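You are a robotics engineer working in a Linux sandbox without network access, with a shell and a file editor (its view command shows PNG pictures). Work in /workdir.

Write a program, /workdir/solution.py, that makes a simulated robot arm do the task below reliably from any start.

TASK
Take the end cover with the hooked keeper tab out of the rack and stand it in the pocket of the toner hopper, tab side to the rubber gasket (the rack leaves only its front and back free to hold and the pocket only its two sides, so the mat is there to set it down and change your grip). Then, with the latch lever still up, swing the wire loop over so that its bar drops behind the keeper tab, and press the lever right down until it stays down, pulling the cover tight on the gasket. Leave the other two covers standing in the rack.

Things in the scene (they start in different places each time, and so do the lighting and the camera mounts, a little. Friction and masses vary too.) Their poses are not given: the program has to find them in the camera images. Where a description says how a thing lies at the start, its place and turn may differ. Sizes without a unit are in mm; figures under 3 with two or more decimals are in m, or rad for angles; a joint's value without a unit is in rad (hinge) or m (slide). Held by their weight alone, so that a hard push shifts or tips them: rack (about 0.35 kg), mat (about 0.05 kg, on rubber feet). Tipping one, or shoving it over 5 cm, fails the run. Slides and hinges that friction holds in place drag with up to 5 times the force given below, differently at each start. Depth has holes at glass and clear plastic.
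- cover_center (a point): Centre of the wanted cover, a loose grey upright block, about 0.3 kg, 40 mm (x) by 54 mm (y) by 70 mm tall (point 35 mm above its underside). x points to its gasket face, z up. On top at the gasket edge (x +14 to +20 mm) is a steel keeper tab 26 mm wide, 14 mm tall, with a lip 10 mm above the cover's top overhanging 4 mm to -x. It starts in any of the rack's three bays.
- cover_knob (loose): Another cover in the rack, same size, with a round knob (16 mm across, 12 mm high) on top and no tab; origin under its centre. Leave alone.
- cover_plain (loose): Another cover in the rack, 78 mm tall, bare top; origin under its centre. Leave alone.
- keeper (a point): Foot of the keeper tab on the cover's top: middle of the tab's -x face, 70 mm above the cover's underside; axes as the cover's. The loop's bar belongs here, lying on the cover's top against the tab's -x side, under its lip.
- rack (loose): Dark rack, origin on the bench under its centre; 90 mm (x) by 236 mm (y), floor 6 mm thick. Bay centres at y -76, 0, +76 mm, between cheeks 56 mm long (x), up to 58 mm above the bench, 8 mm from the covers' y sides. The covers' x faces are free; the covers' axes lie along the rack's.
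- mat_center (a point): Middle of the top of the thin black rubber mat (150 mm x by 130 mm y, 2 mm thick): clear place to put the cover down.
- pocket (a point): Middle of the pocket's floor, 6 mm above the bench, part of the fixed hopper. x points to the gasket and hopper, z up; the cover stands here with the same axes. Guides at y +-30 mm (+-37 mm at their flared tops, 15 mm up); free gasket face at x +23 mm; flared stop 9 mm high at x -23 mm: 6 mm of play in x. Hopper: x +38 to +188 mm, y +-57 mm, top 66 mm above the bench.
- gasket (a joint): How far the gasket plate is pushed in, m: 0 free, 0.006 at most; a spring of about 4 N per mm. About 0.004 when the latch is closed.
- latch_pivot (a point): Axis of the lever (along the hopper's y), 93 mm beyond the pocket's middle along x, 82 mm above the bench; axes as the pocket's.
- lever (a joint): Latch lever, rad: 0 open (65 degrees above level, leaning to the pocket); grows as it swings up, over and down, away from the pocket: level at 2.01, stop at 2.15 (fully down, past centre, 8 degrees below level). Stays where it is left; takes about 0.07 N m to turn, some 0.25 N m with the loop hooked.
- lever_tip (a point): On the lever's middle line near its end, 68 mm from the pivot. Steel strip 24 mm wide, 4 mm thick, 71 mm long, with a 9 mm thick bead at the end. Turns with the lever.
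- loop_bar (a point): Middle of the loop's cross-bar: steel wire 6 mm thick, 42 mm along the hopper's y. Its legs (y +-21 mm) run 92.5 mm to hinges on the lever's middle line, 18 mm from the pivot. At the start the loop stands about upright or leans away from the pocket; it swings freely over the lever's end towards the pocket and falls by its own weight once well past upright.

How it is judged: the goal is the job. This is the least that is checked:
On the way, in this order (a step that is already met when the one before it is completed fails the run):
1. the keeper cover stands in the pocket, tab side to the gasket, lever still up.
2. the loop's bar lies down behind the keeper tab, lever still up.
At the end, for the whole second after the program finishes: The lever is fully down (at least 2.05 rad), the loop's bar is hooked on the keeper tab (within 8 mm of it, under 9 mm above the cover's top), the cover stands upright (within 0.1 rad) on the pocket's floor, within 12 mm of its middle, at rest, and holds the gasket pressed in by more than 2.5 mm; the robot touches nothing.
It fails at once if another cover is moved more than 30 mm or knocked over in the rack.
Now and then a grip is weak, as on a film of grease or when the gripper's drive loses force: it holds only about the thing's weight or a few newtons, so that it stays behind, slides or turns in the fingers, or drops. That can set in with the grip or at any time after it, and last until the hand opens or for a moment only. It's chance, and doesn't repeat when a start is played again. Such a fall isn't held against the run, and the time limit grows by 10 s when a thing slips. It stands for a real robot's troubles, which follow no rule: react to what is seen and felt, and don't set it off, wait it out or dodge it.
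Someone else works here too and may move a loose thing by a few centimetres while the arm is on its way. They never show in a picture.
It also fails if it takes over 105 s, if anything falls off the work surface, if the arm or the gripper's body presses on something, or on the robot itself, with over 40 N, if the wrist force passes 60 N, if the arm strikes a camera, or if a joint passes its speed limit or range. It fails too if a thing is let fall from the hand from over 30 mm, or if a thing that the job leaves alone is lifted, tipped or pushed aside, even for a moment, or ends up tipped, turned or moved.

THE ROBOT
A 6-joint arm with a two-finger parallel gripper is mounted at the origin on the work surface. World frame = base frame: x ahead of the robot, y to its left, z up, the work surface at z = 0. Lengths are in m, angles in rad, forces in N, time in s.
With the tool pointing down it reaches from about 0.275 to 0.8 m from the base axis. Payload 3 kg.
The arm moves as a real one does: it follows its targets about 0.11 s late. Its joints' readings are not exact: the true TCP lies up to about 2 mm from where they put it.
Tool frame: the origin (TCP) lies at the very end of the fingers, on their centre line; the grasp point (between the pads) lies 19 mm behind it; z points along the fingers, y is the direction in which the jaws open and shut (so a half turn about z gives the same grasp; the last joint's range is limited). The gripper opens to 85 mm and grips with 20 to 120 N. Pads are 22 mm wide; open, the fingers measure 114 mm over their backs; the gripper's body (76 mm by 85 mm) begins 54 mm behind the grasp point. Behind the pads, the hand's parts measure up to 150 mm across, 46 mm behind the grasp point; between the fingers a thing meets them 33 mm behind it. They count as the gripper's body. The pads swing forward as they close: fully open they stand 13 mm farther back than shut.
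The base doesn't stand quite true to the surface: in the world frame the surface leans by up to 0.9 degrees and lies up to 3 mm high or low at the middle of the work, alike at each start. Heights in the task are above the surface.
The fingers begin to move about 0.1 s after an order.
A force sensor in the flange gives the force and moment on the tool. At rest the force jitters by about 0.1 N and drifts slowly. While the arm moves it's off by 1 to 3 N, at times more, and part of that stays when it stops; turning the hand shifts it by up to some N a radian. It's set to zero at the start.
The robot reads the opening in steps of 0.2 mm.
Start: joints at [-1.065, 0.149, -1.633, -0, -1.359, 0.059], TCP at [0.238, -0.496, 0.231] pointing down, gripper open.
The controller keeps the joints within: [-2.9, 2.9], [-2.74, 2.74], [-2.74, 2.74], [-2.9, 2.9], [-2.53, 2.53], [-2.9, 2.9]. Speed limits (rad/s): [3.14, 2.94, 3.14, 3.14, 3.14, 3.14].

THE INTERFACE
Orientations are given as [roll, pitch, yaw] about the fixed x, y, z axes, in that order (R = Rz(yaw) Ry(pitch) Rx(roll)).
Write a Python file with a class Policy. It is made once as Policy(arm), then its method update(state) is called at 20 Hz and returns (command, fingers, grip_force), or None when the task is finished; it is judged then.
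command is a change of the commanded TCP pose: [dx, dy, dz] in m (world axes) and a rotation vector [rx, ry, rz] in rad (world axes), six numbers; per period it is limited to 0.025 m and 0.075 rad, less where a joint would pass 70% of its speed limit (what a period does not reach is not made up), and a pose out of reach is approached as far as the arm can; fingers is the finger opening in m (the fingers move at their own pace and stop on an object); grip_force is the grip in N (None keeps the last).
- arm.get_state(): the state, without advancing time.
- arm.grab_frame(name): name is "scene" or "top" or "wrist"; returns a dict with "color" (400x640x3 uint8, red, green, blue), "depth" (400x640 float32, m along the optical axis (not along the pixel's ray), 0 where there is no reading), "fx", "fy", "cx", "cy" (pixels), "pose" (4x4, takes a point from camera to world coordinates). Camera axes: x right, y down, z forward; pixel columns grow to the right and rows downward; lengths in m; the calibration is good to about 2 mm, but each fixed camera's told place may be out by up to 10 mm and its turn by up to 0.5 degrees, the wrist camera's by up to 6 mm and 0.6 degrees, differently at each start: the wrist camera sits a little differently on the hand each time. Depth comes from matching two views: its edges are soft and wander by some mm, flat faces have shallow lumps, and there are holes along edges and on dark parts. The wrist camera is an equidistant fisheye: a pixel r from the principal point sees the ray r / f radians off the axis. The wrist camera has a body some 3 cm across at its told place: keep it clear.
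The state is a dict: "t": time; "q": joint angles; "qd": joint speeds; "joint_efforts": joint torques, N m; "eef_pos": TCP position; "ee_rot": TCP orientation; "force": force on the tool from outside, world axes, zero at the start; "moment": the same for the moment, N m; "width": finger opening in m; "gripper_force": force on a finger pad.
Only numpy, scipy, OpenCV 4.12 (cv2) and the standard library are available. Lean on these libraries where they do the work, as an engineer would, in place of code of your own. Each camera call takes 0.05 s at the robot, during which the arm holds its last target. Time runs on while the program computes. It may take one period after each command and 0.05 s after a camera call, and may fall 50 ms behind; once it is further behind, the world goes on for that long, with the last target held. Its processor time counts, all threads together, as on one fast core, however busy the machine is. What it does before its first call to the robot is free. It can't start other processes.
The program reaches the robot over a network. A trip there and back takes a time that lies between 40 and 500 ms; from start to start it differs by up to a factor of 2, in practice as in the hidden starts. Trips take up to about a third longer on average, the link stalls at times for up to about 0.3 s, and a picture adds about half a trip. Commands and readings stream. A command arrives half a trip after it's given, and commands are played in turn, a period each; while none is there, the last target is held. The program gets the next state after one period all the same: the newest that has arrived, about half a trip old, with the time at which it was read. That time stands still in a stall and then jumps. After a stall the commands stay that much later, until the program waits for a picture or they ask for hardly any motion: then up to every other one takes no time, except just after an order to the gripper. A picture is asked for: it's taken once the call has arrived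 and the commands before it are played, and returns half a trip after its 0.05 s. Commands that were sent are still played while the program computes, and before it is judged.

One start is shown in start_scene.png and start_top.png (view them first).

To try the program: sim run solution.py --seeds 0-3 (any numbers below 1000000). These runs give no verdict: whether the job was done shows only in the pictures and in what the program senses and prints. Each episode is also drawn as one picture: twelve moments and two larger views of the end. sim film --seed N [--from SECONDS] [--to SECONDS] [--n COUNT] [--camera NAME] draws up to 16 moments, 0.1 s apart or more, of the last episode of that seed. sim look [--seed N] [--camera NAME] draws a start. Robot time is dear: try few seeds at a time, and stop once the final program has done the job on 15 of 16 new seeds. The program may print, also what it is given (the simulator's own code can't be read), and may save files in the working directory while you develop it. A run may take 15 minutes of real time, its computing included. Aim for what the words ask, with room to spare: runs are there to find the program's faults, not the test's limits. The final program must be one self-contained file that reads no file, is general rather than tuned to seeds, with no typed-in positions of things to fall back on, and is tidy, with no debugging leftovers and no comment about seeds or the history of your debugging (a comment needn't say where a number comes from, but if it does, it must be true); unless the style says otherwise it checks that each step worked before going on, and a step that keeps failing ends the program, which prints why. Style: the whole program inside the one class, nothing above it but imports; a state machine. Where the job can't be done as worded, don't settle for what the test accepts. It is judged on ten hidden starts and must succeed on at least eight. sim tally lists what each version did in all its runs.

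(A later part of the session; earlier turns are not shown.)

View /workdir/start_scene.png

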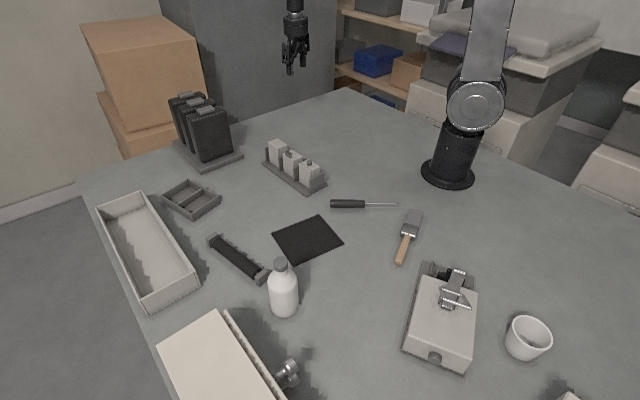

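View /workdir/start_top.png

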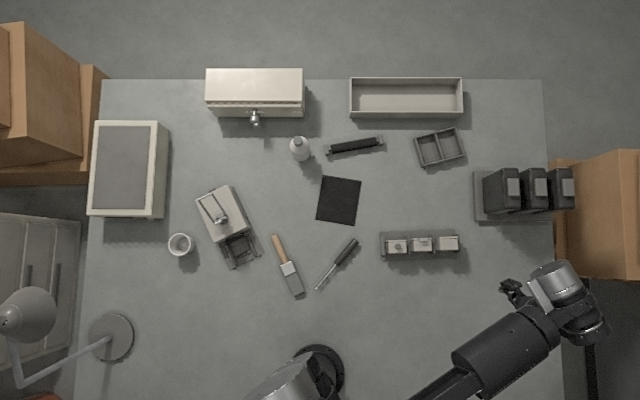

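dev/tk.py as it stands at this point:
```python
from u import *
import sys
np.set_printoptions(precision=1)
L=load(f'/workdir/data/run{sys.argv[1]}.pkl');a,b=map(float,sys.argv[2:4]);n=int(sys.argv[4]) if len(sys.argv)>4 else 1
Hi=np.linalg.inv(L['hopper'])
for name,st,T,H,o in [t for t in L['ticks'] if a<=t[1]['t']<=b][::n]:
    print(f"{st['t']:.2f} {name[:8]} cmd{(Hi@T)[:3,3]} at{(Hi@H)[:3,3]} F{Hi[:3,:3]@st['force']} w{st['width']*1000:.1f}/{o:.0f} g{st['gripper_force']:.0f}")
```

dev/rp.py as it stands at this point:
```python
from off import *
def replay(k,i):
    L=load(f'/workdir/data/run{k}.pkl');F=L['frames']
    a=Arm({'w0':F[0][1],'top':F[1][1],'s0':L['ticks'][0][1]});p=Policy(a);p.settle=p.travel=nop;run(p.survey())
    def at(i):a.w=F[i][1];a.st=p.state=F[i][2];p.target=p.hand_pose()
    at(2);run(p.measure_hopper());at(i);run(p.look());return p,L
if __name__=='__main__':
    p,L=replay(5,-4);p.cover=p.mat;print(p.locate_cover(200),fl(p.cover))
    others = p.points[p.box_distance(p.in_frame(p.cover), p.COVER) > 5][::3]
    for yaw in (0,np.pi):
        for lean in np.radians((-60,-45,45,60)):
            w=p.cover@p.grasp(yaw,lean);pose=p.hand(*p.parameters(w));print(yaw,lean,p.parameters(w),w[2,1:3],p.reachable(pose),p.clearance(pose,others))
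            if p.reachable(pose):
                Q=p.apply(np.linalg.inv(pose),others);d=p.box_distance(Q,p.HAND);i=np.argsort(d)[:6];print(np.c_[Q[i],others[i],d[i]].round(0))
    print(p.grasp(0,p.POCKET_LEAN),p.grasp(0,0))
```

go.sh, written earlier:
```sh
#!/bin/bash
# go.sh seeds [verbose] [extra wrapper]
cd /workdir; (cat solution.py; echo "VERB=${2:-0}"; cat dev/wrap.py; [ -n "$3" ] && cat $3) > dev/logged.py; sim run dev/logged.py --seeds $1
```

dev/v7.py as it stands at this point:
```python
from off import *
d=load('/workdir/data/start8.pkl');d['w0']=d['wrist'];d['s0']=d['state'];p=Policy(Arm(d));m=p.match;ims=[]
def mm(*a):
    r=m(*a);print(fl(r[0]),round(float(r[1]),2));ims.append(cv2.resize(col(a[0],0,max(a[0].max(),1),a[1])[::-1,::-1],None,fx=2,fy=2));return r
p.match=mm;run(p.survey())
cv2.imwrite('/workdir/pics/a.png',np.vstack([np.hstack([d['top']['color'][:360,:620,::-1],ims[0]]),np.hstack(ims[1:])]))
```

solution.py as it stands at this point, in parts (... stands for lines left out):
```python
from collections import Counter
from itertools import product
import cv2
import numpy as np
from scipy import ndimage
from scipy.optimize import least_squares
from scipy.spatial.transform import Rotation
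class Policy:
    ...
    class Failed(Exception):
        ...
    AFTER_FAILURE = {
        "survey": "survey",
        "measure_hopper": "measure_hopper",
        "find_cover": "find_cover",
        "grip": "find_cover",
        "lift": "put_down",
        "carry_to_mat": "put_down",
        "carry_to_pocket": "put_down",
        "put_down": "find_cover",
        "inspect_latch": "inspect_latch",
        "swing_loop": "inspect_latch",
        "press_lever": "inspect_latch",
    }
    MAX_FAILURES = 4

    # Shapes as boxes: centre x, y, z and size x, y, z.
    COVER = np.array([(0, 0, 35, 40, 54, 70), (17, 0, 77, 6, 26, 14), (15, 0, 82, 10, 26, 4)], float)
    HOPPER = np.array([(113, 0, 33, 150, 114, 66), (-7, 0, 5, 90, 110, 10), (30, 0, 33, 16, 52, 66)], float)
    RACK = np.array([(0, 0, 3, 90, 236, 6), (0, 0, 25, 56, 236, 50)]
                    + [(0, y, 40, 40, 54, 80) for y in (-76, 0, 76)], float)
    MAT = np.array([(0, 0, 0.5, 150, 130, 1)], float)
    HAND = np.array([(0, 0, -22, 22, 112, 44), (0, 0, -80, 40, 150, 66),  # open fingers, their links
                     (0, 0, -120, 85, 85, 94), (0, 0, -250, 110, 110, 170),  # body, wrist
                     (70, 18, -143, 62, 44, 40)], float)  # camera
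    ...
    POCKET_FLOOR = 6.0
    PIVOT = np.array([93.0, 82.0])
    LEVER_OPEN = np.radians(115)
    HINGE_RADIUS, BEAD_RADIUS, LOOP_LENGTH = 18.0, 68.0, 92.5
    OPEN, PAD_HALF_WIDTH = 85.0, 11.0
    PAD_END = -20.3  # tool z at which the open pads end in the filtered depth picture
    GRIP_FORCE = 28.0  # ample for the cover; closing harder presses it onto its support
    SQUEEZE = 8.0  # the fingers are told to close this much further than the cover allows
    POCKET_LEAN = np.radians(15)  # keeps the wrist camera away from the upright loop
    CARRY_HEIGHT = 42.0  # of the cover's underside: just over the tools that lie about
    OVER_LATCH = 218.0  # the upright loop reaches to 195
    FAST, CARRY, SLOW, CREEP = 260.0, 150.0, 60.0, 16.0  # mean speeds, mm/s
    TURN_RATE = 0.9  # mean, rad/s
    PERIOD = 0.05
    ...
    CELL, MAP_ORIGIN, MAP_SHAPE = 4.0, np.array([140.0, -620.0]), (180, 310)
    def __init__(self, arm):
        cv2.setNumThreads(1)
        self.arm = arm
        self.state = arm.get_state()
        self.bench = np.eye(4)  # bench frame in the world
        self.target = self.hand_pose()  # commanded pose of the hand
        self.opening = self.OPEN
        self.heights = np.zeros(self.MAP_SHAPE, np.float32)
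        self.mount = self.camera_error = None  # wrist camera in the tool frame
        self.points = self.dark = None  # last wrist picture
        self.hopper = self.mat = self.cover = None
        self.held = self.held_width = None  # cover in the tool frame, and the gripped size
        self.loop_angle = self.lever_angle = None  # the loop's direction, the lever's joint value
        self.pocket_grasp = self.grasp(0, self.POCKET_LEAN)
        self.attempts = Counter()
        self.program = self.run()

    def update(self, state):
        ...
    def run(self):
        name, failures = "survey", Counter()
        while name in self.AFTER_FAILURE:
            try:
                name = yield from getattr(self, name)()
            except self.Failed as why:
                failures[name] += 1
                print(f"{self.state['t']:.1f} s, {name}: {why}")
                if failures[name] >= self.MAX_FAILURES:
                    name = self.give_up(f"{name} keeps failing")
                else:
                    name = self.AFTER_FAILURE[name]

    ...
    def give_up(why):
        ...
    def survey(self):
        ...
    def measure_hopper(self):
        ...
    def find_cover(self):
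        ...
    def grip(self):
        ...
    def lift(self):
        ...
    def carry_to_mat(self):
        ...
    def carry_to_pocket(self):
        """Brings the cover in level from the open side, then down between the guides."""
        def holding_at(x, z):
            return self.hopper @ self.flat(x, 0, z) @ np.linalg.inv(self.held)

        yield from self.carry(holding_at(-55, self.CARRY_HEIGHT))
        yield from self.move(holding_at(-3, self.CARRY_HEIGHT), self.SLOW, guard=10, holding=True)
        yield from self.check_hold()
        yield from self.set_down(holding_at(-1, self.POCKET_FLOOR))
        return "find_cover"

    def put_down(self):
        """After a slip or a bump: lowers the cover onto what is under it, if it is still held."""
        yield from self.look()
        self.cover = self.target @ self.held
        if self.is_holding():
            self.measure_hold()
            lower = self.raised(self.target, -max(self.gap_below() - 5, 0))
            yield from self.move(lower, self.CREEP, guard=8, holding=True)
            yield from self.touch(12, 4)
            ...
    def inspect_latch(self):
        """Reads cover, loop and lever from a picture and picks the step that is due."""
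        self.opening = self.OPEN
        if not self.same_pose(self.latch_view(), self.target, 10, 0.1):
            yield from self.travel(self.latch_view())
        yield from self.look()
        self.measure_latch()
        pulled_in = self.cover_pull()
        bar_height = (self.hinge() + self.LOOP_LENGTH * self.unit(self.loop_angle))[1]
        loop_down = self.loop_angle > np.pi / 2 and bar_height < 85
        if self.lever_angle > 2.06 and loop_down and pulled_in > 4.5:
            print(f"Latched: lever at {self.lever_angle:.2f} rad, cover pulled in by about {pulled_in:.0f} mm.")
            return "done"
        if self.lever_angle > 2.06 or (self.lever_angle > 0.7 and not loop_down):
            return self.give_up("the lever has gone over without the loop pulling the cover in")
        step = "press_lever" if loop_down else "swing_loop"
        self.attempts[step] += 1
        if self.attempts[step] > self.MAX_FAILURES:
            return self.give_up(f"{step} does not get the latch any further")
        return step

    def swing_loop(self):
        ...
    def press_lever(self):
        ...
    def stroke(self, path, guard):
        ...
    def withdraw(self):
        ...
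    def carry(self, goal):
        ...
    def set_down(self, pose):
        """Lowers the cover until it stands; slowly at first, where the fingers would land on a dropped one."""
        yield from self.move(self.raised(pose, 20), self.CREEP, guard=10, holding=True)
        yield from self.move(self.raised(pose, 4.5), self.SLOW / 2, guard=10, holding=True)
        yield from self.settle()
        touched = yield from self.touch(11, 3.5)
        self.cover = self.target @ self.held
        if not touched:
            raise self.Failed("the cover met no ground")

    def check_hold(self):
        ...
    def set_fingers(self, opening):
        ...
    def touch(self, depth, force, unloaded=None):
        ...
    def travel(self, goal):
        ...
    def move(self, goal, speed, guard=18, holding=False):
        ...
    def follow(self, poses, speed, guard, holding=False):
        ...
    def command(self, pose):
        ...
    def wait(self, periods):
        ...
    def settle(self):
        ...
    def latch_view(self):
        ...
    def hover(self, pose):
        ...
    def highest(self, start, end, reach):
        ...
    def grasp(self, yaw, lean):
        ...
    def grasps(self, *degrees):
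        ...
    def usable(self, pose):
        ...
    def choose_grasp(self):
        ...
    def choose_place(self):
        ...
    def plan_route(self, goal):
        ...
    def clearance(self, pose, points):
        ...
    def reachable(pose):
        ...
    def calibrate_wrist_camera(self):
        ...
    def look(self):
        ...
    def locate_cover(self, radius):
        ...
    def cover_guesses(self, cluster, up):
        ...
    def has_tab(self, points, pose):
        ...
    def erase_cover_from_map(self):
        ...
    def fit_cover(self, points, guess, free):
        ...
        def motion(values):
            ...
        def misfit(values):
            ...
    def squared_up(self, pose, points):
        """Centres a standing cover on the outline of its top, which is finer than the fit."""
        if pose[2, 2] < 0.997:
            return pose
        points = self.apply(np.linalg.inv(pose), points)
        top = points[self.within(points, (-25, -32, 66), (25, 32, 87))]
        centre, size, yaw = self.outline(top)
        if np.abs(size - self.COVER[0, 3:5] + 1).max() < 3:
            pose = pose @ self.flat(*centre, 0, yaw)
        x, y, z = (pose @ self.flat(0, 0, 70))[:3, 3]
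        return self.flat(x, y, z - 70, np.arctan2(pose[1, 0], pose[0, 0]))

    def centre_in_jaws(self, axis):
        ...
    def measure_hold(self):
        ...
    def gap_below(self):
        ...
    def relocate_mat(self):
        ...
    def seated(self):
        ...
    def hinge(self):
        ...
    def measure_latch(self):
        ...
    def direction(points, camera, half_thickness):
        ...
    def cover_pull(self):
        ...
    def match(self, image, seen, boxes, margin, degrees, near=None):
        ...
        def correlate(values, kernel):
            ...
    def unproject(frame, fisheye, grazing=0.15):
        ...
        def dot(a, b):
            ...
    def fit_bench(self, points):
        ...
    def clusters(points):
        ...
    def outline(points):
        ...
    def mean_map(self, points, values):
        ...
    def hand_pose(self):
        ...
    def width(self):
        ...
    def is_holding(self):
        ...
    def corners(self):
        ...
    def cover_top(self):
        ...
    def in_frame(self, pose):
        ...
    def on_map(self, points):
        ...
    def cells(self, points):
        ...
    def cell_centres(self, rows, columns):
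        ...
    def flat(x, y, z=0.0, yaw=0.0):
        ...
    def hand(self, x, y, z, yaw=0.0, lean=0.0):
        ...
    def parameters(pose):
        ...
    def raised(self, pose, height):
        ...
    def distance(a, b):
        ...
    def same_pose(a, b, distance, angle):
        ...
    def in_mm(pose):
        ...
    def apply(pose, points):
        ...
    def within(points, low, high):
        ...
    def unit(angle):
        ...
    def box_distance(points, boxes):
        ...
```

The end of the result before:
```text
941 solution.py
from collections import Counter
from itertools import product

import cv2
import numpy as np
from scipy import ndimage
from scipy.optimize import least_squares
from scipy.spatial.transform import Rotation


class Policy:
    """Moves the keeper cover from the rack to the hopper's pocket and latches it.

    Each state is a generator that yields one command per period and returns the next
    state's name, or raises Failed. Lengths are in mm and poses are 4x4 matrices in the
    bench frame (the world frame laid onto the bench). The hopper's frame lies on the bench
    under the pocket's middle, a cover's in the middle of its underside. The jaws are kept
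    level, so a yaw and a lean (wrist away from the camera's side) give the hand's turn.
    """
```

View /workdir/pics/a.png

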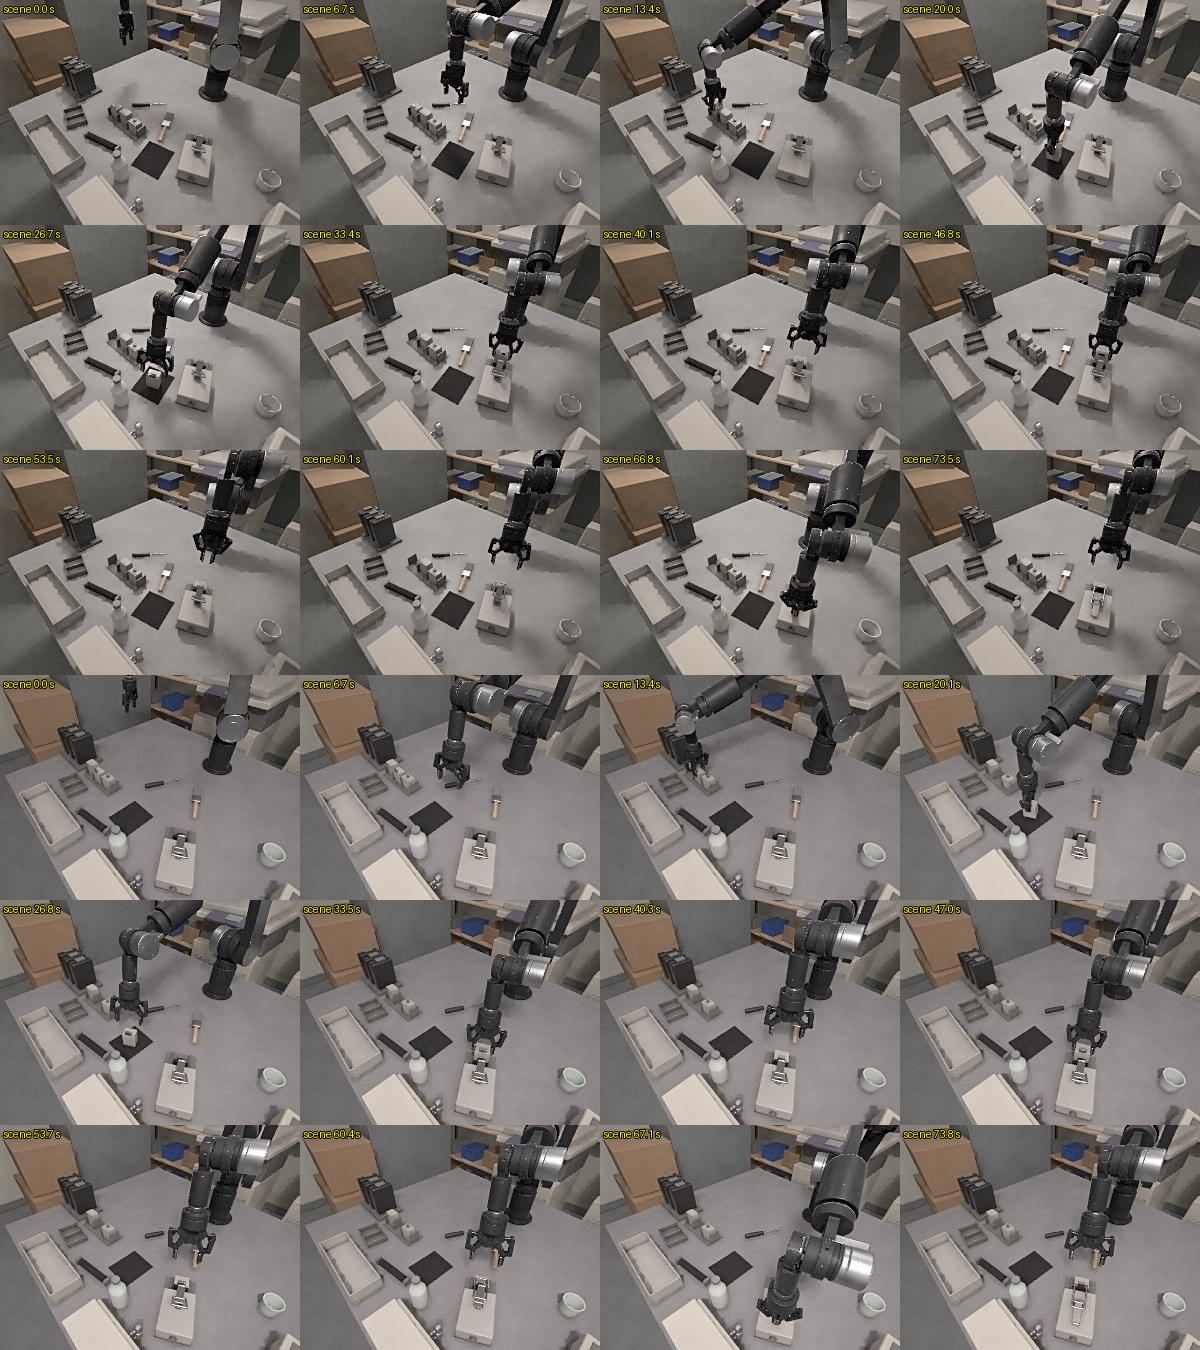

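```bash
cd /workdir; sim film --seed 215 --from 34 --to 42 --n 8 --camera wrist; dev/go.sh 201 0 | grep -v drawn;  dev/go.sh 215 0 | grep -v drawn; ls -t pics | head -5
```

```text
picture: /workdir/pics/part_1_215.png
seed 201: ran (70.33 s, 2.68 s of it while the program computed)
  peaks (forces smoothed over 0.04 s; joint_speed as a share of its limit): {'wrist_N': 19.7, 'joint_speed': 0.52}
  printed:
    [0.0] survey; [0.0] measure_hopper; [4.6] find_cover; [7.2] grip; [12.0] lift; [13.8] carry_to_mat;   touch True after 2.8 z 44.4
    [21.2] find_cover; [25.0] grip; [27.1] lift; [28.8] carry_to_pocket;   touch True after 1.4 z 49.3
    [35.1] find_cover; 
      in hopper [3.8 2.4 5.4] [ 0.   0.  -9.5]
    [37.4] grip; 
      in hopper [4.9 0.6 5.4] [ 0.  0. -4.]
    [41.3] lift;   hold True [ -4.1   0.  -12.4] [-0.   0.2  0. ] 53.8 10
    42.4 s, lift: the cover has slipped in the fingers
    [42.4] put_down;   touch False after 10.6 z 47.2
    [46.6] find_cover; 
      in hopper [2.9 1.3 5.5] [ 0.   0.  -3.6]
    [49.0] inspect_latch;   lever 0.15 loop 42 side room 999
    [49.6] swing_loop; [56.2] inspect_latch;   lever 0.15 loop 193 side room 999
    [57.6] press_lever;   touch True after 6.8 z 74.9
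    [66.8] inspect_latch;   lever 2.15 loop 180 side room 999
    Latched: lever at 2.15 rad, cover pulled in by about 10 mm.
    log 22
1 run
seed 215: ran (61.12 s, 2.63 s of it while the program computed)
  peaks (forces smoothed over 0.04 s; joint_speed as a share of its limit): {'wrist_N': 17.18, 'joint_speed': 0.59}
  printed:
    [0.0] survey; [0.0] measure_hopper; [5.6] find_cover; [8.4] grip; [13.0] lift; [14.9] carry_to_mat;   touch True after 5.7 z 42.2
    [22.7] find_cover; [26.6] grip; [28.8] lift; [30.7] carry_to_pocket;   touch True after 5.1 z 45.8
    [37.7] find_cover; 
      in hopper [ 0.1 -0.3  5.5] [0.  0.  0.2]
    [39.8] inspect_latch;   lever 0.09 loop 47 side room 102
    [40.4] swing_loop; [46.6] inspect_latch;   lever 0.09 loop 193 side room 102
    [48.0] press_lever;   touch True after 7.9 z 75.7
    [57.4] inspect_latch;   lever 2.15 loop 180 side room 102
    Latched: lever at 2.15 rad, cover pulled in by about 9 mm.
    log 23
1 run
film_62_215.png
film_61_201.png
part_1_215.png
a.png
film_60_215.png
```

View /workdir/pics/part_1_215.png

```bash
cd /workdir/dev; python3 tk.py 22 31.5 35.8 2; cat > v8.py <<'E'
from rp import *
L=load('/workdir/data/run22.pkl');print([(i,round(f[2]['t'],1)) for i,f in enumerate(L['frames'])]);ims=[];sc=[]
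for i in (7,9,10,11):
    p,L=replay(22,i);p.cover=p.target;ims.append(cv2.resize(L['frames'][i][1]['color'][120:320,200:400,::-1],None,fx=2,fy=2))
    sq=p.squared_up
    def f(pose,pts):
        r=sq(pose,pts);Q=p.apply(np.linalg.inv(pose),pts);print(i,fl(np.linalg.inv(p.hopper)@pose),'->',fl(np.linalg.inv(p.hopper)@r),p.outline(Q[p.within(Q,(-25,-32,66),(25,32,87))]));return r
    p.squared_up=f
    if i!=9:p.locate_cover(200)
    Q=p.in_frame(p.hopper if i>7 else p.cover);Q=Q[(Q[:,2]>60)&(Q[:,2]<135)];sc.append(scat(Q[:,[1,0,2]]*[-1,-1,1],[0,1],[-40,-40],[40,40],5,col(Q[:,2],60,130)[:,0]))
print(p.camera_error)
cv2.imwrite('/workdir/pics/a.png',np.vstack([np.hstack(ims),np.hstack(sc)]))
E
python3 v8.py
```

View /workdir/pics/a.png

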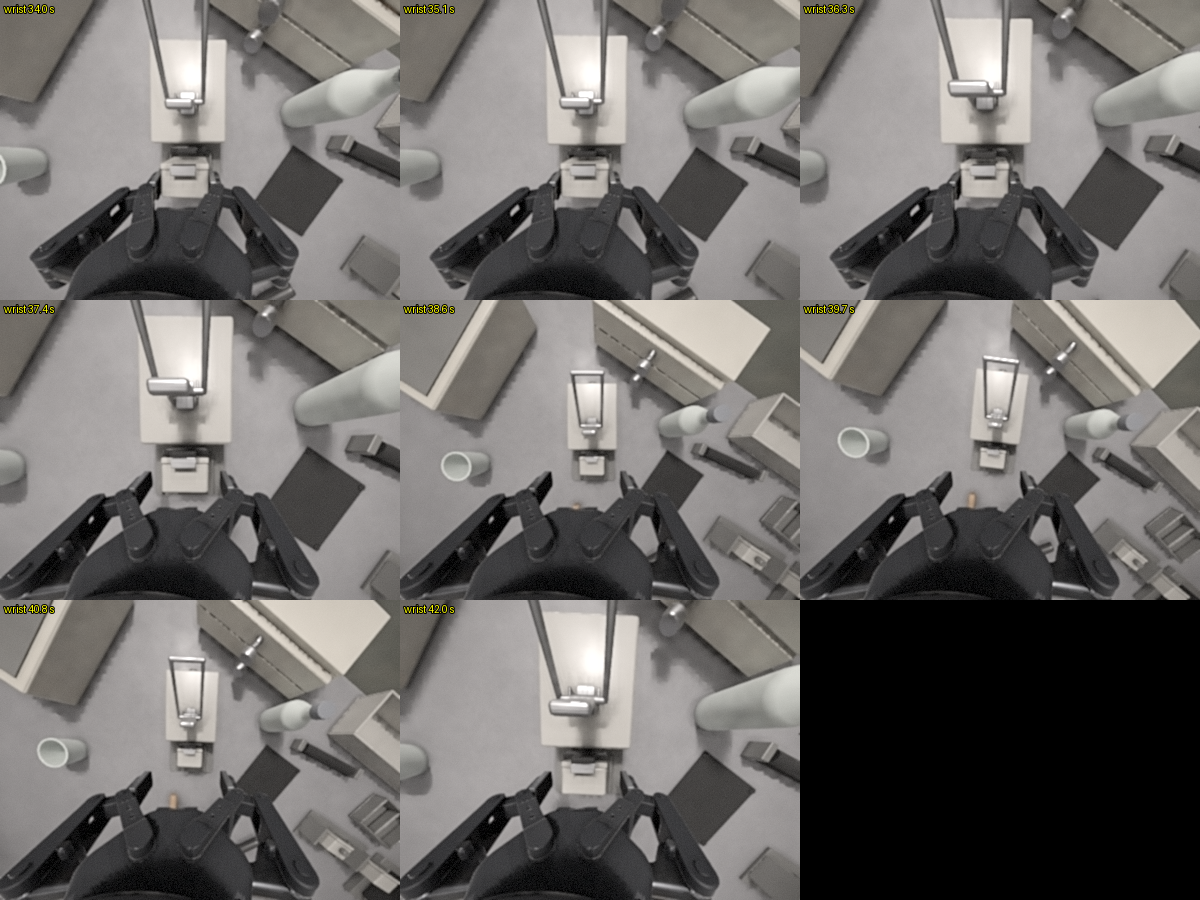

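```text
31.54 carry_to cmd[-0.3 -0.  81.9] at[-13.8   0.7  82. ] F[-0.7  0.4 -2.7] w53.6/46 g30
31.63 carry_to cmd[-0.3 -0.  81.9] at[-7.4  0.9 82.1] F[ 0.2 -0.3 -2.6] w53.6/46 g30
31.73 carry_to cmd[-0.3 -0.  81.9] at[-2.7  1.  82.1] F[-0.4 -0.5 -2.2] w53.6/46 g30
31.82 carry_to cmd[-0.3 -0.  81.9] at[-0.9  0.6 82.1] F[-0.6 -0.9 -2.6] w53.6/46 g30
31.93 carry_to cmd[-0.3 -0.  81.7] at[-0.6 -0.6 82. ] F[-0.5 -0.3 -2.5] w53.6/46 g30
32.44 carry_to cmd[-0.2 -0.  80.9] at[-0.6 -0.7 82. ] F[-0.4 -0.4 -2.6] w53.6/46 g30
32.55 carry_to cmd[-0.  -0.  79.5] at[-0.6 -0.7 82. ] F[-0.5 -0.3 -2.2] w53.6/46 g30
32.65 carry_to cmd[ 0.2  0.  77.7] at[-0.5 -0.4 82. ] F[-0.7 -0.7 -2.5] w53.6/46 g30
32.75 carry_to cmd[ 0.5 -0.  75.5] at[ 0.1 -0.3 82.2] F[-0.2 -0.9 -2.9] w53.6/46 g30
32.84 carry_to cmd[ 0.8 -0.  73.3] at[ 0.7 -0.3 81.5] F[-0.2 -0.1 -2.4] w53.6/46 g30
32.92 carry_to cmd[ 1.  -0.  71.1] at[ 1.1 -0.3 80.1] F[-0.3 -0.  -2.3] w53.6/46 g30
33.01 carry_to cmd[ 1.3 -0.  69.1] at[ 1.6 -0.3 78.5] F[-0.2 -0.4 -3. ] w53.6/46 g30
33.15 carry_to cmd[ 1.5 -0.  67.4] at[ 2.6 -0.4 75.8] F[-0.2  0.5 -2.4] w53.6/46 g30
33.25 carry_to cmd[ 1.6  0.  66.3] at[ 3.4 -0.4 73.9] F[-0.2  0.4 -2.5] w53.6/46 g30
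33.34 carry_to cmd[ 1.7 -0.  65.9] at[ 4.  -0.4 72.4] F[-0.5  0.5 -2.2] w53.6/46 g30
33.45 carry_to cmd[ 1.7 -0.  64.6] at[ 3.7 -0.5 70.1] F[-0.  -0.5 -1.8] w53.6/46 g30
33.55 carry_to cmd[ 1.7 -0.  61.2] at[ 2.6 -0.5 68. ] F[-0.1 -0.3 -2.2] w53.6/46 g30
33.62 carry_to cmd[ 1.7 -0.  57.1] at[ 2.3 -0.6 67.2] F[-0.5  0.2 -3.2] w53.6/46 g30
33.76 carry_to cmd[ 1.7 -0.  53.2] at[ 2.2 -0.6 65.9] F[-0.3  0.6 -1.9] w53.6/46 g30
33.84 carry_to cmd[ 1.7 -0.  50.8] at[ 2.2 -0.5 63.7] F[-0.3  0.1 -1.7] w53.6/46 g30
33.96 carry_to cmd[ 1.7 -0.  50.4] at[ 1.9 -0.5 58.9] F[ 0.2 -0.6 -1.3] w53.6/46 g30
34.04 carry_to cmd[ 1.7 -0.  50.4] at[ 1.6 -0.6 55.3] F[ 0.  -0.3 -2.5] w53.6/46 g30
34.13 carry_to cmd[ 1.7 -0.  50.4] at[ 1.4 -0.6 52.2] F[ 0.2  0.2 -2.7] w53.6/46 g30
34.26 carry_to cmd[ 1.7 -0.  50.2] at[ 1.4 -0.7 50.7] F[ 1.  -0.  -2.4] w53.6/46 g30
34.36 carry_to cmd[ 1.7 -0.  49.7] at[ 1.5 -0.7 50.7] F[ 0.5  0.2 -2.4] w53.6/46 g30
34.46 carry_to cmd[ 1.7 -0.  49.2] at[ 1.5 -0.7 50.7] F[ 0.6  0.  -2.4] w53.6/46 g30
34.52 carry_to cmd[ 1.7 -0.  48.7] at[ 1.6 -0.7 50.7] F[ 0.5 -0.2 -2.6] w53.6/46 g30
34.65 carry_to cmd[ 1.7 -0.  48.4] at[ 2.  -0.7 50.9] F[-0.  -0.5 -2.7] w53.6/46 g30
34.72 carry_to cmd[ 1.7 -0.  48.2] at[ 2.2 -0.7 50.7] F[-0.4  0.  -2.3] w53.6/46 g30
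34.83 carry_to cmd[ 1.7 -0.  47.7] at[ 2.1 -0.7 49.9] F[-0.7 -0.4 -2.3] w53.6/46 g30
34.92 carry_to cmd[ 1.7 -0.  50.6] at[ 2.2 -0.7 49.5] F[-1.3 -0.4  6. ] w53.6/46 g31
35.04 carry_to cmd[ 1.7 -0.  50.6] at[ 2.2 -0.7 49.4] F[-0.5  0.3  8. ] w53.6/46 g31
35.16 find_cov cmd[ 1.7 -0.  50.6] at[ 2.4 -0.7 49.3] F[-1.6 -0.7  7.8] w53.6/85 g31
35.24 find_cov cmd[ 1.7 -0.  50.6] at[ 2.4 -0.7 49.3] F[-1.7 -0.7  7.7] w53.6/85 g31
35.33 find_cov cmd[ 1.7 -0.  50.6] at[ 2.4 -0.7 49.3] F[-1.6 -0.7  7.6] w53.6/85 g31
35.43 find_cov cmd[ 1.7 -0.  50.6] at[ 2.3 -0.7 49.2] F[-0.9 -1.   0.6] w57.1/85 g0
35.51 find_cov cmd[ 1.7 -0.  50.6] at[ 2.2 -0.7 49.2] F[-0.5 -0.8  0.4] w67.7/85 g0
35.66 find_cov cmd[ 1.7 -0.  53.5] at[ 0.9 -0.7 48.9] F[ 0.1 -0.8  0.4] w84.8/85 g0
35.75 find_cov cmd[ 1.7 -0.  73.4] at[ 0.7 -0.7 48.9] F[ 0.3 -0.1  0.2] w85.0/85 g0
[(0, 0.2), (1, 0.5), (2, 4.6), (3, 7.2), (4, 9.7), (5, 13.2), (6, 17.5), (7, 25.0), (8, 28.1), (9, 32.2), (10, 37.4), (11, 39.0), (12, 42.4), (13, 43.0), (14, 49.0), (15, 49.6), (16, 57.6), (17, 68.8)]
7 [ 137.4 -162.5    1.7] [ 0.3 -0.5 -1.4] -> [ 138.2 -164.7    1.7] [0.  0.  0.3] (array([ 1.4371, -1.7852]), array([38.4637, 51.2649]), np.float64(0.02938211327165321))
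10 [3.6 2.  5.4] [-0.3  0.1 -9.5] -> [3.8 2.4 5.4] [ 0.   0.  -9.5] (array([ 0.0706, -1.5683]), array([35.7448, 51.5865]), np.float64(0.16578209410781203))
11 [5.1 0.7 5.4] [ 0.1 -0.1 -4. ] -> [4.9 0.6 5.4] [ 0.  0. -4.] (array([-1.1449, -0.9621]), array([35.7687, 51.6225]), np.float64(0.07928200604603629))
[-0.3529 -0.4659  2.1376]
```

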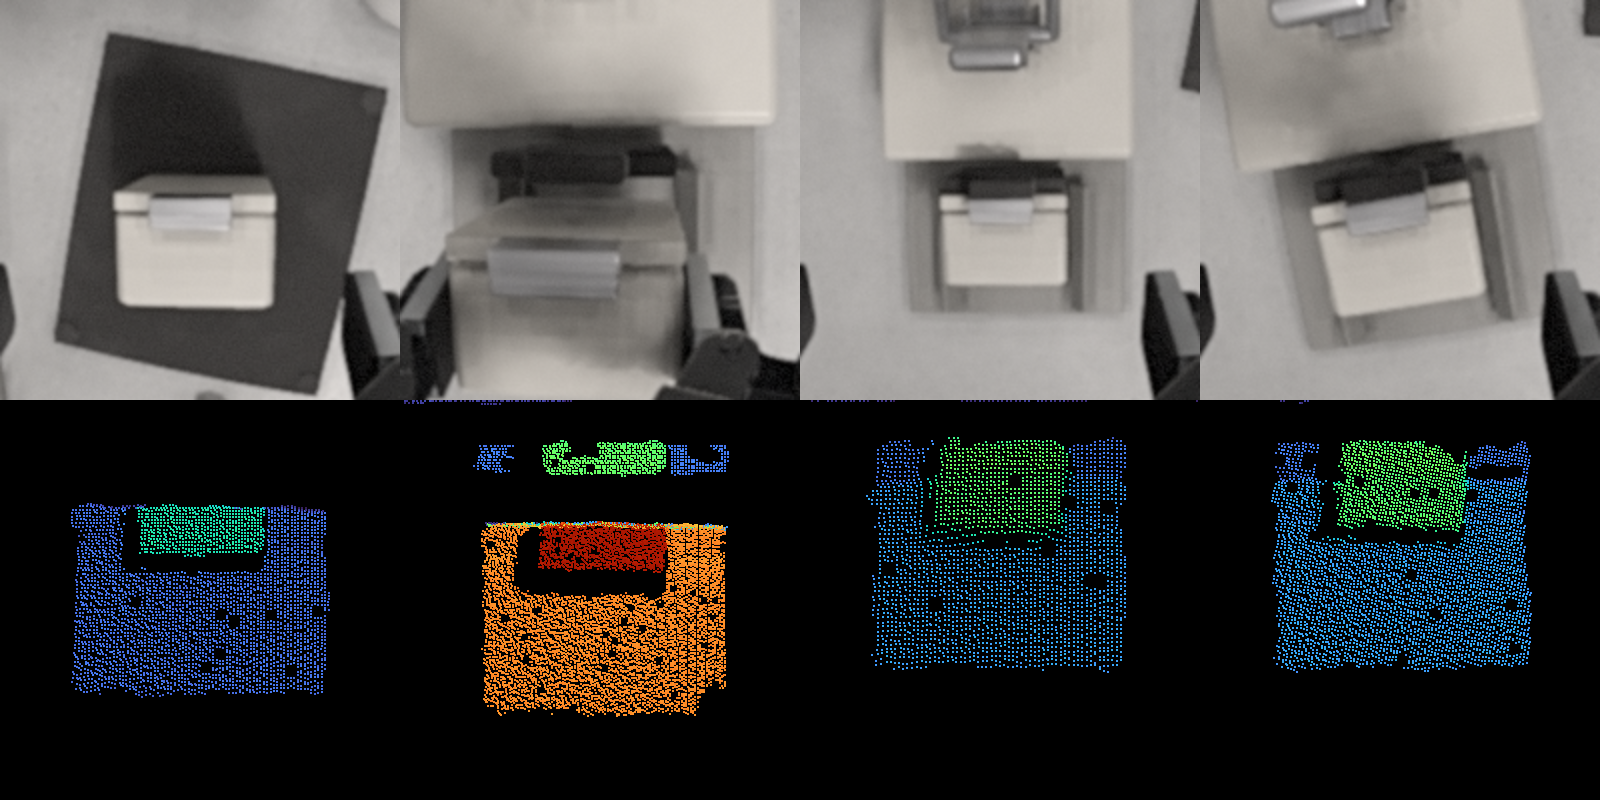

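```bash
cd /workdir; python3 - <<'E'
s=open('solution.py').read()
def rep(a,b):
    global s
    assert s.count(a)==1,(s.count(a),a)
    s=s.replace(a,b)
rep('''        if np.abs(size - self.COVER[0, 3:5] + 1).max() < 3:
''','''        if np.abs(size - self.COVER[0, 3:5] + 2.5).max() < 5:  # the edge filter nibbles at the outline
''')
rep('''        "put_down": "find_cover",
''','''        "check_seat": "find_cover",
        "put_down": "find_cover",
''')
rep('''    MAX_FAILURES = 4
''','''    MAX_FAILURES = 4
    MAX_ATTEMPTS = {"grip": 8, "swing_loop": 3, "press_lever": 3}
''')
rep("        self.attempts = Counter()\n","")
rep('''        name, failures = "survey", Counter()
        while name in self.AFTER_FAILURE:
            try:
''','''        name, attempts, failures = "survey", Counter(), Counter()
        while name in self.AFTER_FAILURE:
            attempts[name] += 1
            if attempts[name] > self.MAX_ATTEMPTS.get(name, np.inf):
                self.give_up(f"{name} does not get the job any further")
                return
            try:
''')
rep('''        step = "press_lever" if loop_down else "swing_loop"
        self.attempts[step] += 1
        if self.attempts[step] > self.MAX_FAILURES:
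            return self.give_up(f"{step} does not get the latch any further")
        return step
''','''        return "press_lever" if loop_down else "swing_loop"
''')
rep('''        yield from self.set_down(holding_at(-1, self.POCKET_FLOOR))
        return "find_cover"
''','''        yield from self.set_down(holding_at(-1, self.POCKET_FLOOR))
        return "check_seat"

    def check_seat(self):
        """Lets go and sees whether the cover stands on the pocket's floor, tab to the gasket."""
        yield from self.set_fingers(self.OPEN)
        yield from self.travel(self.latch_view())
        yield from self.look()
        if not (self.locate_cover(90) and self.seated()):
            raise self.Failed("the cover does not stand properly in the pocket")
        return "inspect_latch"
''')
rep("self.raised(pose, 4.5), self.SLOW / 2","self.raised(pose, 6), self.SLOW / 2")
rep("self.touch(11, 3.5)","self.touch(13, 3.5)")
open('solution.py','w').write(s)
E
cd dev; cat > rp8.py <<'E'
from rp import *
for k in (1,2,3,4,6,7,8,9,11,12,13,15,16,17,18,19,20,21,22,23):
    p,L=replay(k,2);F=L['frames'];a=p.arm;o=[];sq=p.squared_up;sz=[]
    ol=p.outline
    for i in range(3,len(F)-2):
        if F[i][2]['width']<.08:continue
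        a.w=F[i][1];a.st=p.state=F[i][2];p.target=p.hand_pose();run(p.look());p.cover=p.target
        def f(x):
            r=ol(x);sz.append(r[1]);return r
        p.outline=f
        if p.locate_cover(200) and p.cover[2,2]>.99:
            H=np.linalg.inv(p.hopper)@p.cover
            o.append(f'{sz[-1].round()}'+(f' seated={p.seated()} {H[:3,3].round(1)} {np.degrees(np.arctan2(H[1,0],H[0,0])):.0f}' if abs(H[1,3])<20 else ''))
    print(k,*o)
E
python3 rp8.py
```

```text
1 [39. 52.] [39. 55.] [38. 51.] [39. 51.] seated=True [ 1.7 -0.5  5.8] 0
2 [38. 53.] [38. 54.] [40. 52.] [39. 53.] seated=True [ 2.  -0.9  6.1] 0
3 [38. 52.] [38. 54.] [39. 51.] [39. 51.] seated=True [0.6 0.4 5.4] 0
4 [37. 52.] [39. 53.] [39. 51.] [39. 52.] [39. 52.] [39. 51.] seated=True [ 2.3 -0.1  6. ] -2
6 [38. 53.] [38. 54.] [39. 51.] [39. 52.] [39. 51.] [39. 51.] seated=True [-0.4 -0.4  5.6] -1
7 [38. 55.] [39. 55.] [39. 52.] [39. 53.] [40. 52.] seated=True [0.4 0.4 6.3] 0
8 [38. 53.] [38. 55.] [39. 52.] [40. 52.] [40. 52.] seated=True [ 1.4 -0.5  6. ] -0
9 [38. 54.] [38. 54.] [39. 52.] [39. 53.] [39. 51.] [39. 51.] seated=True [-0.4 -0.6  5.5] 1
11 [38. 52.] [38. 54.] [39. 51.] [39. 51.] [38. 52.] seated=True [-0.3 -0.1  5.8] -1
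12 [37. 55.] [39. 55.] [40. 51.] [39. 53.] [39. 52.] seated=True [0.5 0.8 5.8] -0
13 [38. 53.] [39. 55.] [38. 52.] [39. 52.] seated=True [ 2.1 -1.4  6.1] 0
15 [38. 52.] [38. 54.] [39. 52.] [40. 52.] seated=True [0.8 0.3 6. ] -1
16 [38. 55.] [38. 54.] [39. 52.] [39. 52.] seated=True [ 0.2 -0.5  5.9] -1
17 [38. 53.] [39. 53.] [39. 52.] [40. 52.] seated=True [ 1.4 -0.2  5.9] -0
18 [37. 53.] [38. 55.] [39. 51.] [38. 51.] seated=True [ 1.  -0.5  5.6] -1
19 [39. 53.] [39. 54.] [39. 51.] [39. 51.] seated=True [ 1.  -0.9  5.5] 0
20 [39. 55.] [38. 54.] [39. 52.] [39. 51.] seated=True [-0.   0.2  5.7] -0
21 [39. 55.] [39. 53.] [39. 52.] [40. 52.] seated=True [-0.8 -0.   5.6] 1
22 [38. 53.] [38. 54.] [38. 51.] [36. 52.] seated=True [3.6 0.8 5.4] 0 [36. 52.] seated=True [ 3.7 -0.2  5.4] 1 [38. 52.] seated=True [2.9 1.3 5.5] -4 [38. 52.] seated=True [2.8 1.  5.4] -2
23 [38. 51.] [38. 53.] [39. 52.] [38. 52.] seated=True [ 0.1 -0.3  5.5] 0 [38. 52.] seated=True [-0.3 -0.8  5.4] 1
```

```bash
cd /workdir; sim run solution.py --seeds 300-307 | grep -v -e drawn -e printed
```

```text
seed 300: ran (58.78 s, 2.17 s of it while the program computed)
  peaks (forces smoothed over 0.04 s; joint_speed as a share of its limit): {'wrist_N': 15.92, 'joint_speed': 0.56}
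    Latched: lever at 2.15 rad, cover pulled in by about 10 mm.
seed 301: ran (57.45 s, 2.46 s of it while the program computed)
  peaks (forces smoothed over 0.04 s; joint_speed as a share of its limit): {'wrist_N': 24.72, 'joint_speed': 0.51}
    Latched: lever at 2.14 rad, cover pulled in by about 10 mm.
seed 302: ran (60.27 s, 2.48 s of it while the program computed)
  peaks (forces smoothed over 0.04 s; joint_speed as a share of its limit): {'wrist_N': 18.48, 'joint_speed': 0.59}
    Latched: lever at 2.15 rad, cover pulled in by about 9 mm.
seed 303: ran (59.63 s, 2.49 s of it while the program computed)
  peaks (forces smoothed over 0.04 s; joint_speed as a share of its limit): {'wrist_N': 25.36, 'joint_speed': 0.51}
    Latched: lever at 2.15 rad, cover pulled in by about 8 mm.
seed 304: ran (56.72 s, 1.99 s of it while the program computed)
  peaks (forces smoothed over 0.04 s; joint_speed as a share of its limit): {'wrist_N': 14.48, 'joint_speed': 0.6}
    Latched: lever at 2.15 rad, cover pulled in by about 9 mm.
seed 305: ran (67.51 s, 2.63 s of it while the program computed)
  peaks (forces smoothed over 0.04 s; joint_speed as a share of its limit): {'wrist_N': 16.72, 'joint_speed': 0.58}
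    30.1 s, lift: the cover has slipped in the fingers
    Latched: lever at 2.15 rad, cover pulled in by about 9 mm.
seed 306: ran (60.47 s, 2.76 s of it while the program computed)
  peaks (forces smoothed over 0.04 s; joint_speed as a share of its limit): {'wrist_N': 28.25, 'joint_speed': 0.51}
    Latched: lever at 2.15 rad, cover pulled in by about 9 mm.
seed 307: ran (57.74 s, 2.0 s of it while the program computed)
  peaks (forces smoothed over 0.04 s; joint_speed as a share of its limit): {'wrist_N': 16.44, 'joint_speed': 0.59}
    Latched: lever at 2.14 rad, cover pulled in by about 8 mm.
8 run
```

```bash
cd /workdir; sim run solution.py --seeds 308-315 | grep -v -e drawn -e printed; sim tally | tail -4; python3 - <<'E'
import cv2,glob,numpy as np
ims=[]
for s in range(300,316):
    im=cv2.imread(sorted(glob.glob(f'pics/film_*_{s}.png'))[-1]);a=im[675:,:600][90:300,230:370];b=cv2.resize(im[675:,600:][110:330,130:480],(334,210))
    t=np.hstack([a,b]);cv2.putText(t,str(s),(2,16),0,.6,(0,255,255),2);ims.append(t)
cv2.imwrite('pics/a.png',np.vstack([np.hstack(ims[i:i+4]) for i in range(0,16,4)]))
E
awk 'length>120' solution.py; rm -rf data __pycache__
```

View /workdir/pics/a.png

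```text
seed 308: ran (54.13 s, 2.72 s of it while the program computed)
  peaks (forces smoothed over 0.04 s; joint_speed as a share of its limit): {'wrist_N': 17.89, 'joint_speed': 0.5}
    Latched: lever at 2.15 rad, cover pulled in by about 9 mm.
seed 309: ran (59.27 s, 2.8 s of it while the program computed)
  peaks (forces smoothed over 0.04 s; joint_speed as a share of its limit): {'wrist_N': 19.13, 'joint_speed': 0.54}
    Latched: lever at 2.15 rad, cover pulled in by about 10 mm.
seed 310: ran (59.12 s, 2.92 s of it while the program computed)
  peaks (forces smoothed over 0.04 s; joint_speed as a share of its limit): {'wrist_N': 20.79, 'joint_speed': 0.53}
    Latched: lever at 2.15 rad, cover pulled in by about 7 mm.
seed 311: ran (62.51 s, 2.92 s of it while the program computed)
  peaks (forces smoothed over 0.04 s; joint_speed as a share of its limit): {'wrist_N': 20.28, 'joint_speed': 0.56}
    Latched: lever at 2.15 rad, cover pulled in by about 9 mm.
seed 312: ran (57.54 s, 2.4 s of it while the program computed)
  peaks (forces smoothed over 0.04 s; joint_speed as a share of its limit): {'wrist_N': 19.11, 'joint_speed': 0.53}
    Latched: lever at 2.15 rad, cover pulled in by about 9 mm.
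seed 313: ran (58.33 s, 2.77 s of it while the program computed)
  peaks (forces smoothed over 0.04 s; joint_speed as a share of its limit): {'wrist_N': 20.34, 'joint_speed': 0.59}
    Latched: lever at 2.15 rad, cover pulled in by about 10 mm.
seed 314: ran (61.71 s, 2.38 s of it while the program computed)
  peaks (forces smoothed over 0.04 s; joint_speed as a share of its limit): {'wrist_N': 12.91, 'joint_speed': 0.65}
    Latched: lever at 2.15 rad, cover pulled in by about 10 mm.
seed 315: ran (60.38 s, 2.21 s of it while the program computed)
  peaks (forces smoothed over 0.04 s; joint_speed as a share of its limit): {'wrist_N': 17.64, 'joint_speed': 0.57}
    Latched: lever at 2.15 rad, cover pulled in by about 8 mm.
8 run
version 18, solution.py: 8 runs, on seeds 100-107; peak wrist force 25 N, highest fall 0 mm, largest shift of a thing to be left alone 2 mm
version 19, solution.py: 17 runs, on seeds 102,200-215; peak wrist force 26 N, highest fall 0 mm, largest shift of a thing to be left alone 2 mm
version 20, dev/logged.py: 2 runs, on seeds 201,215; peak wrist force 20 N, highest fall 0 mm, largest shift of a thing to be left alone 1 mm
version 21, solution.py as it stands: 16 runs, on seeds 300-315; peak wrist force 28 N, highest fall 1 mm, largest shift of a thing to be left alone 2 mm
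```

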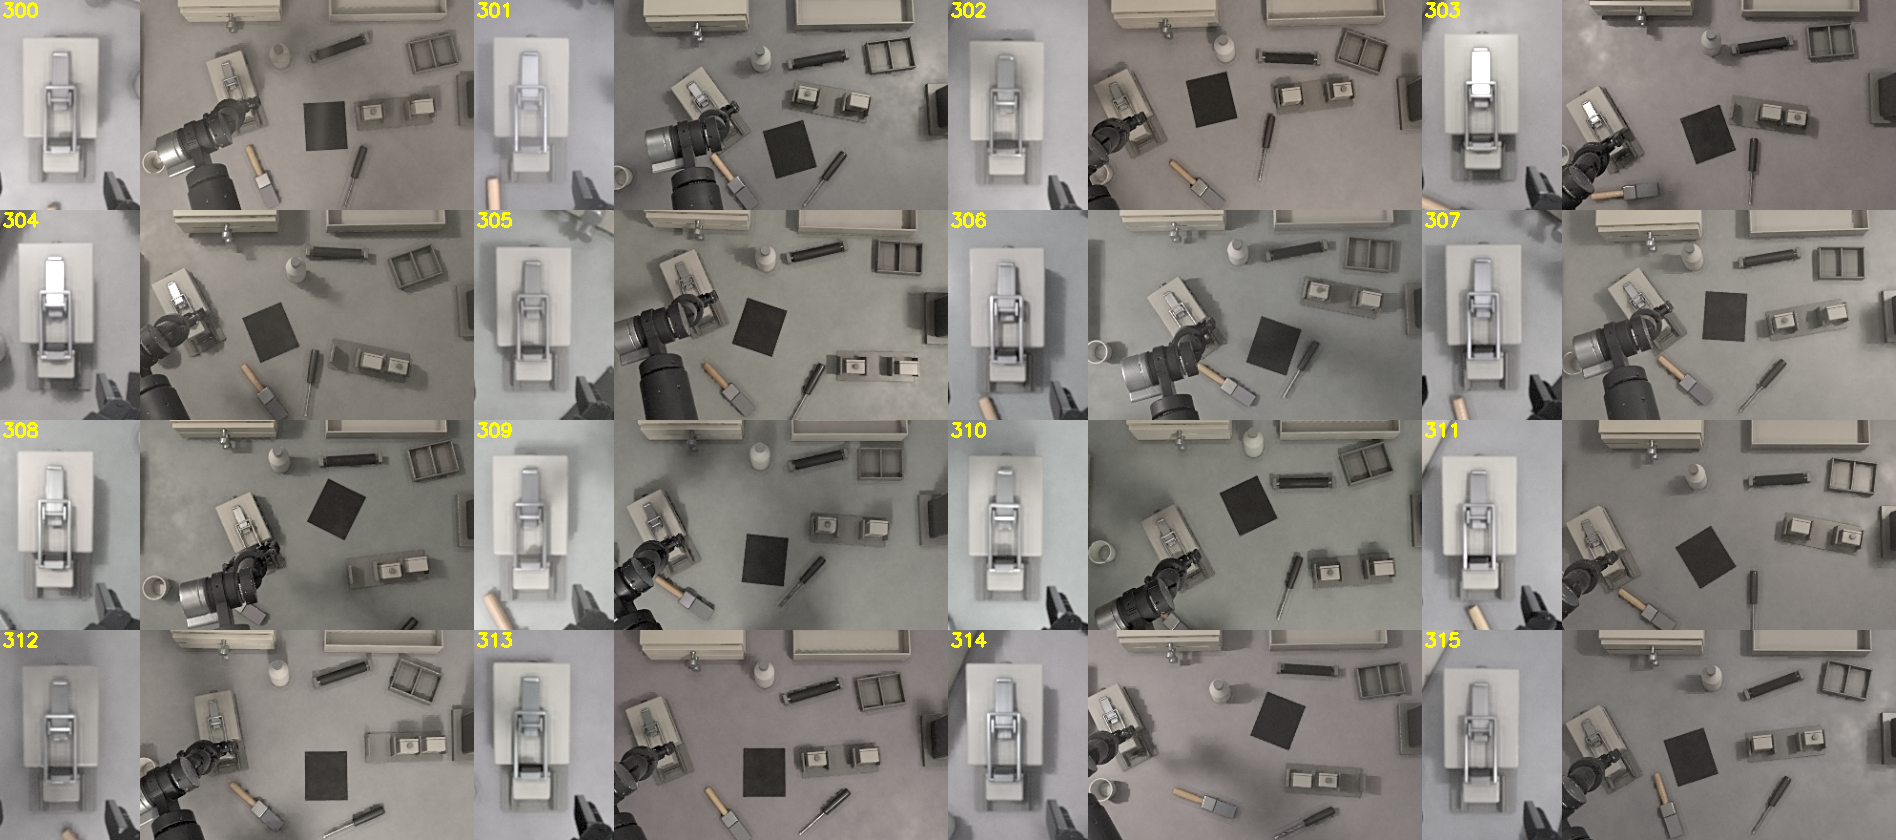

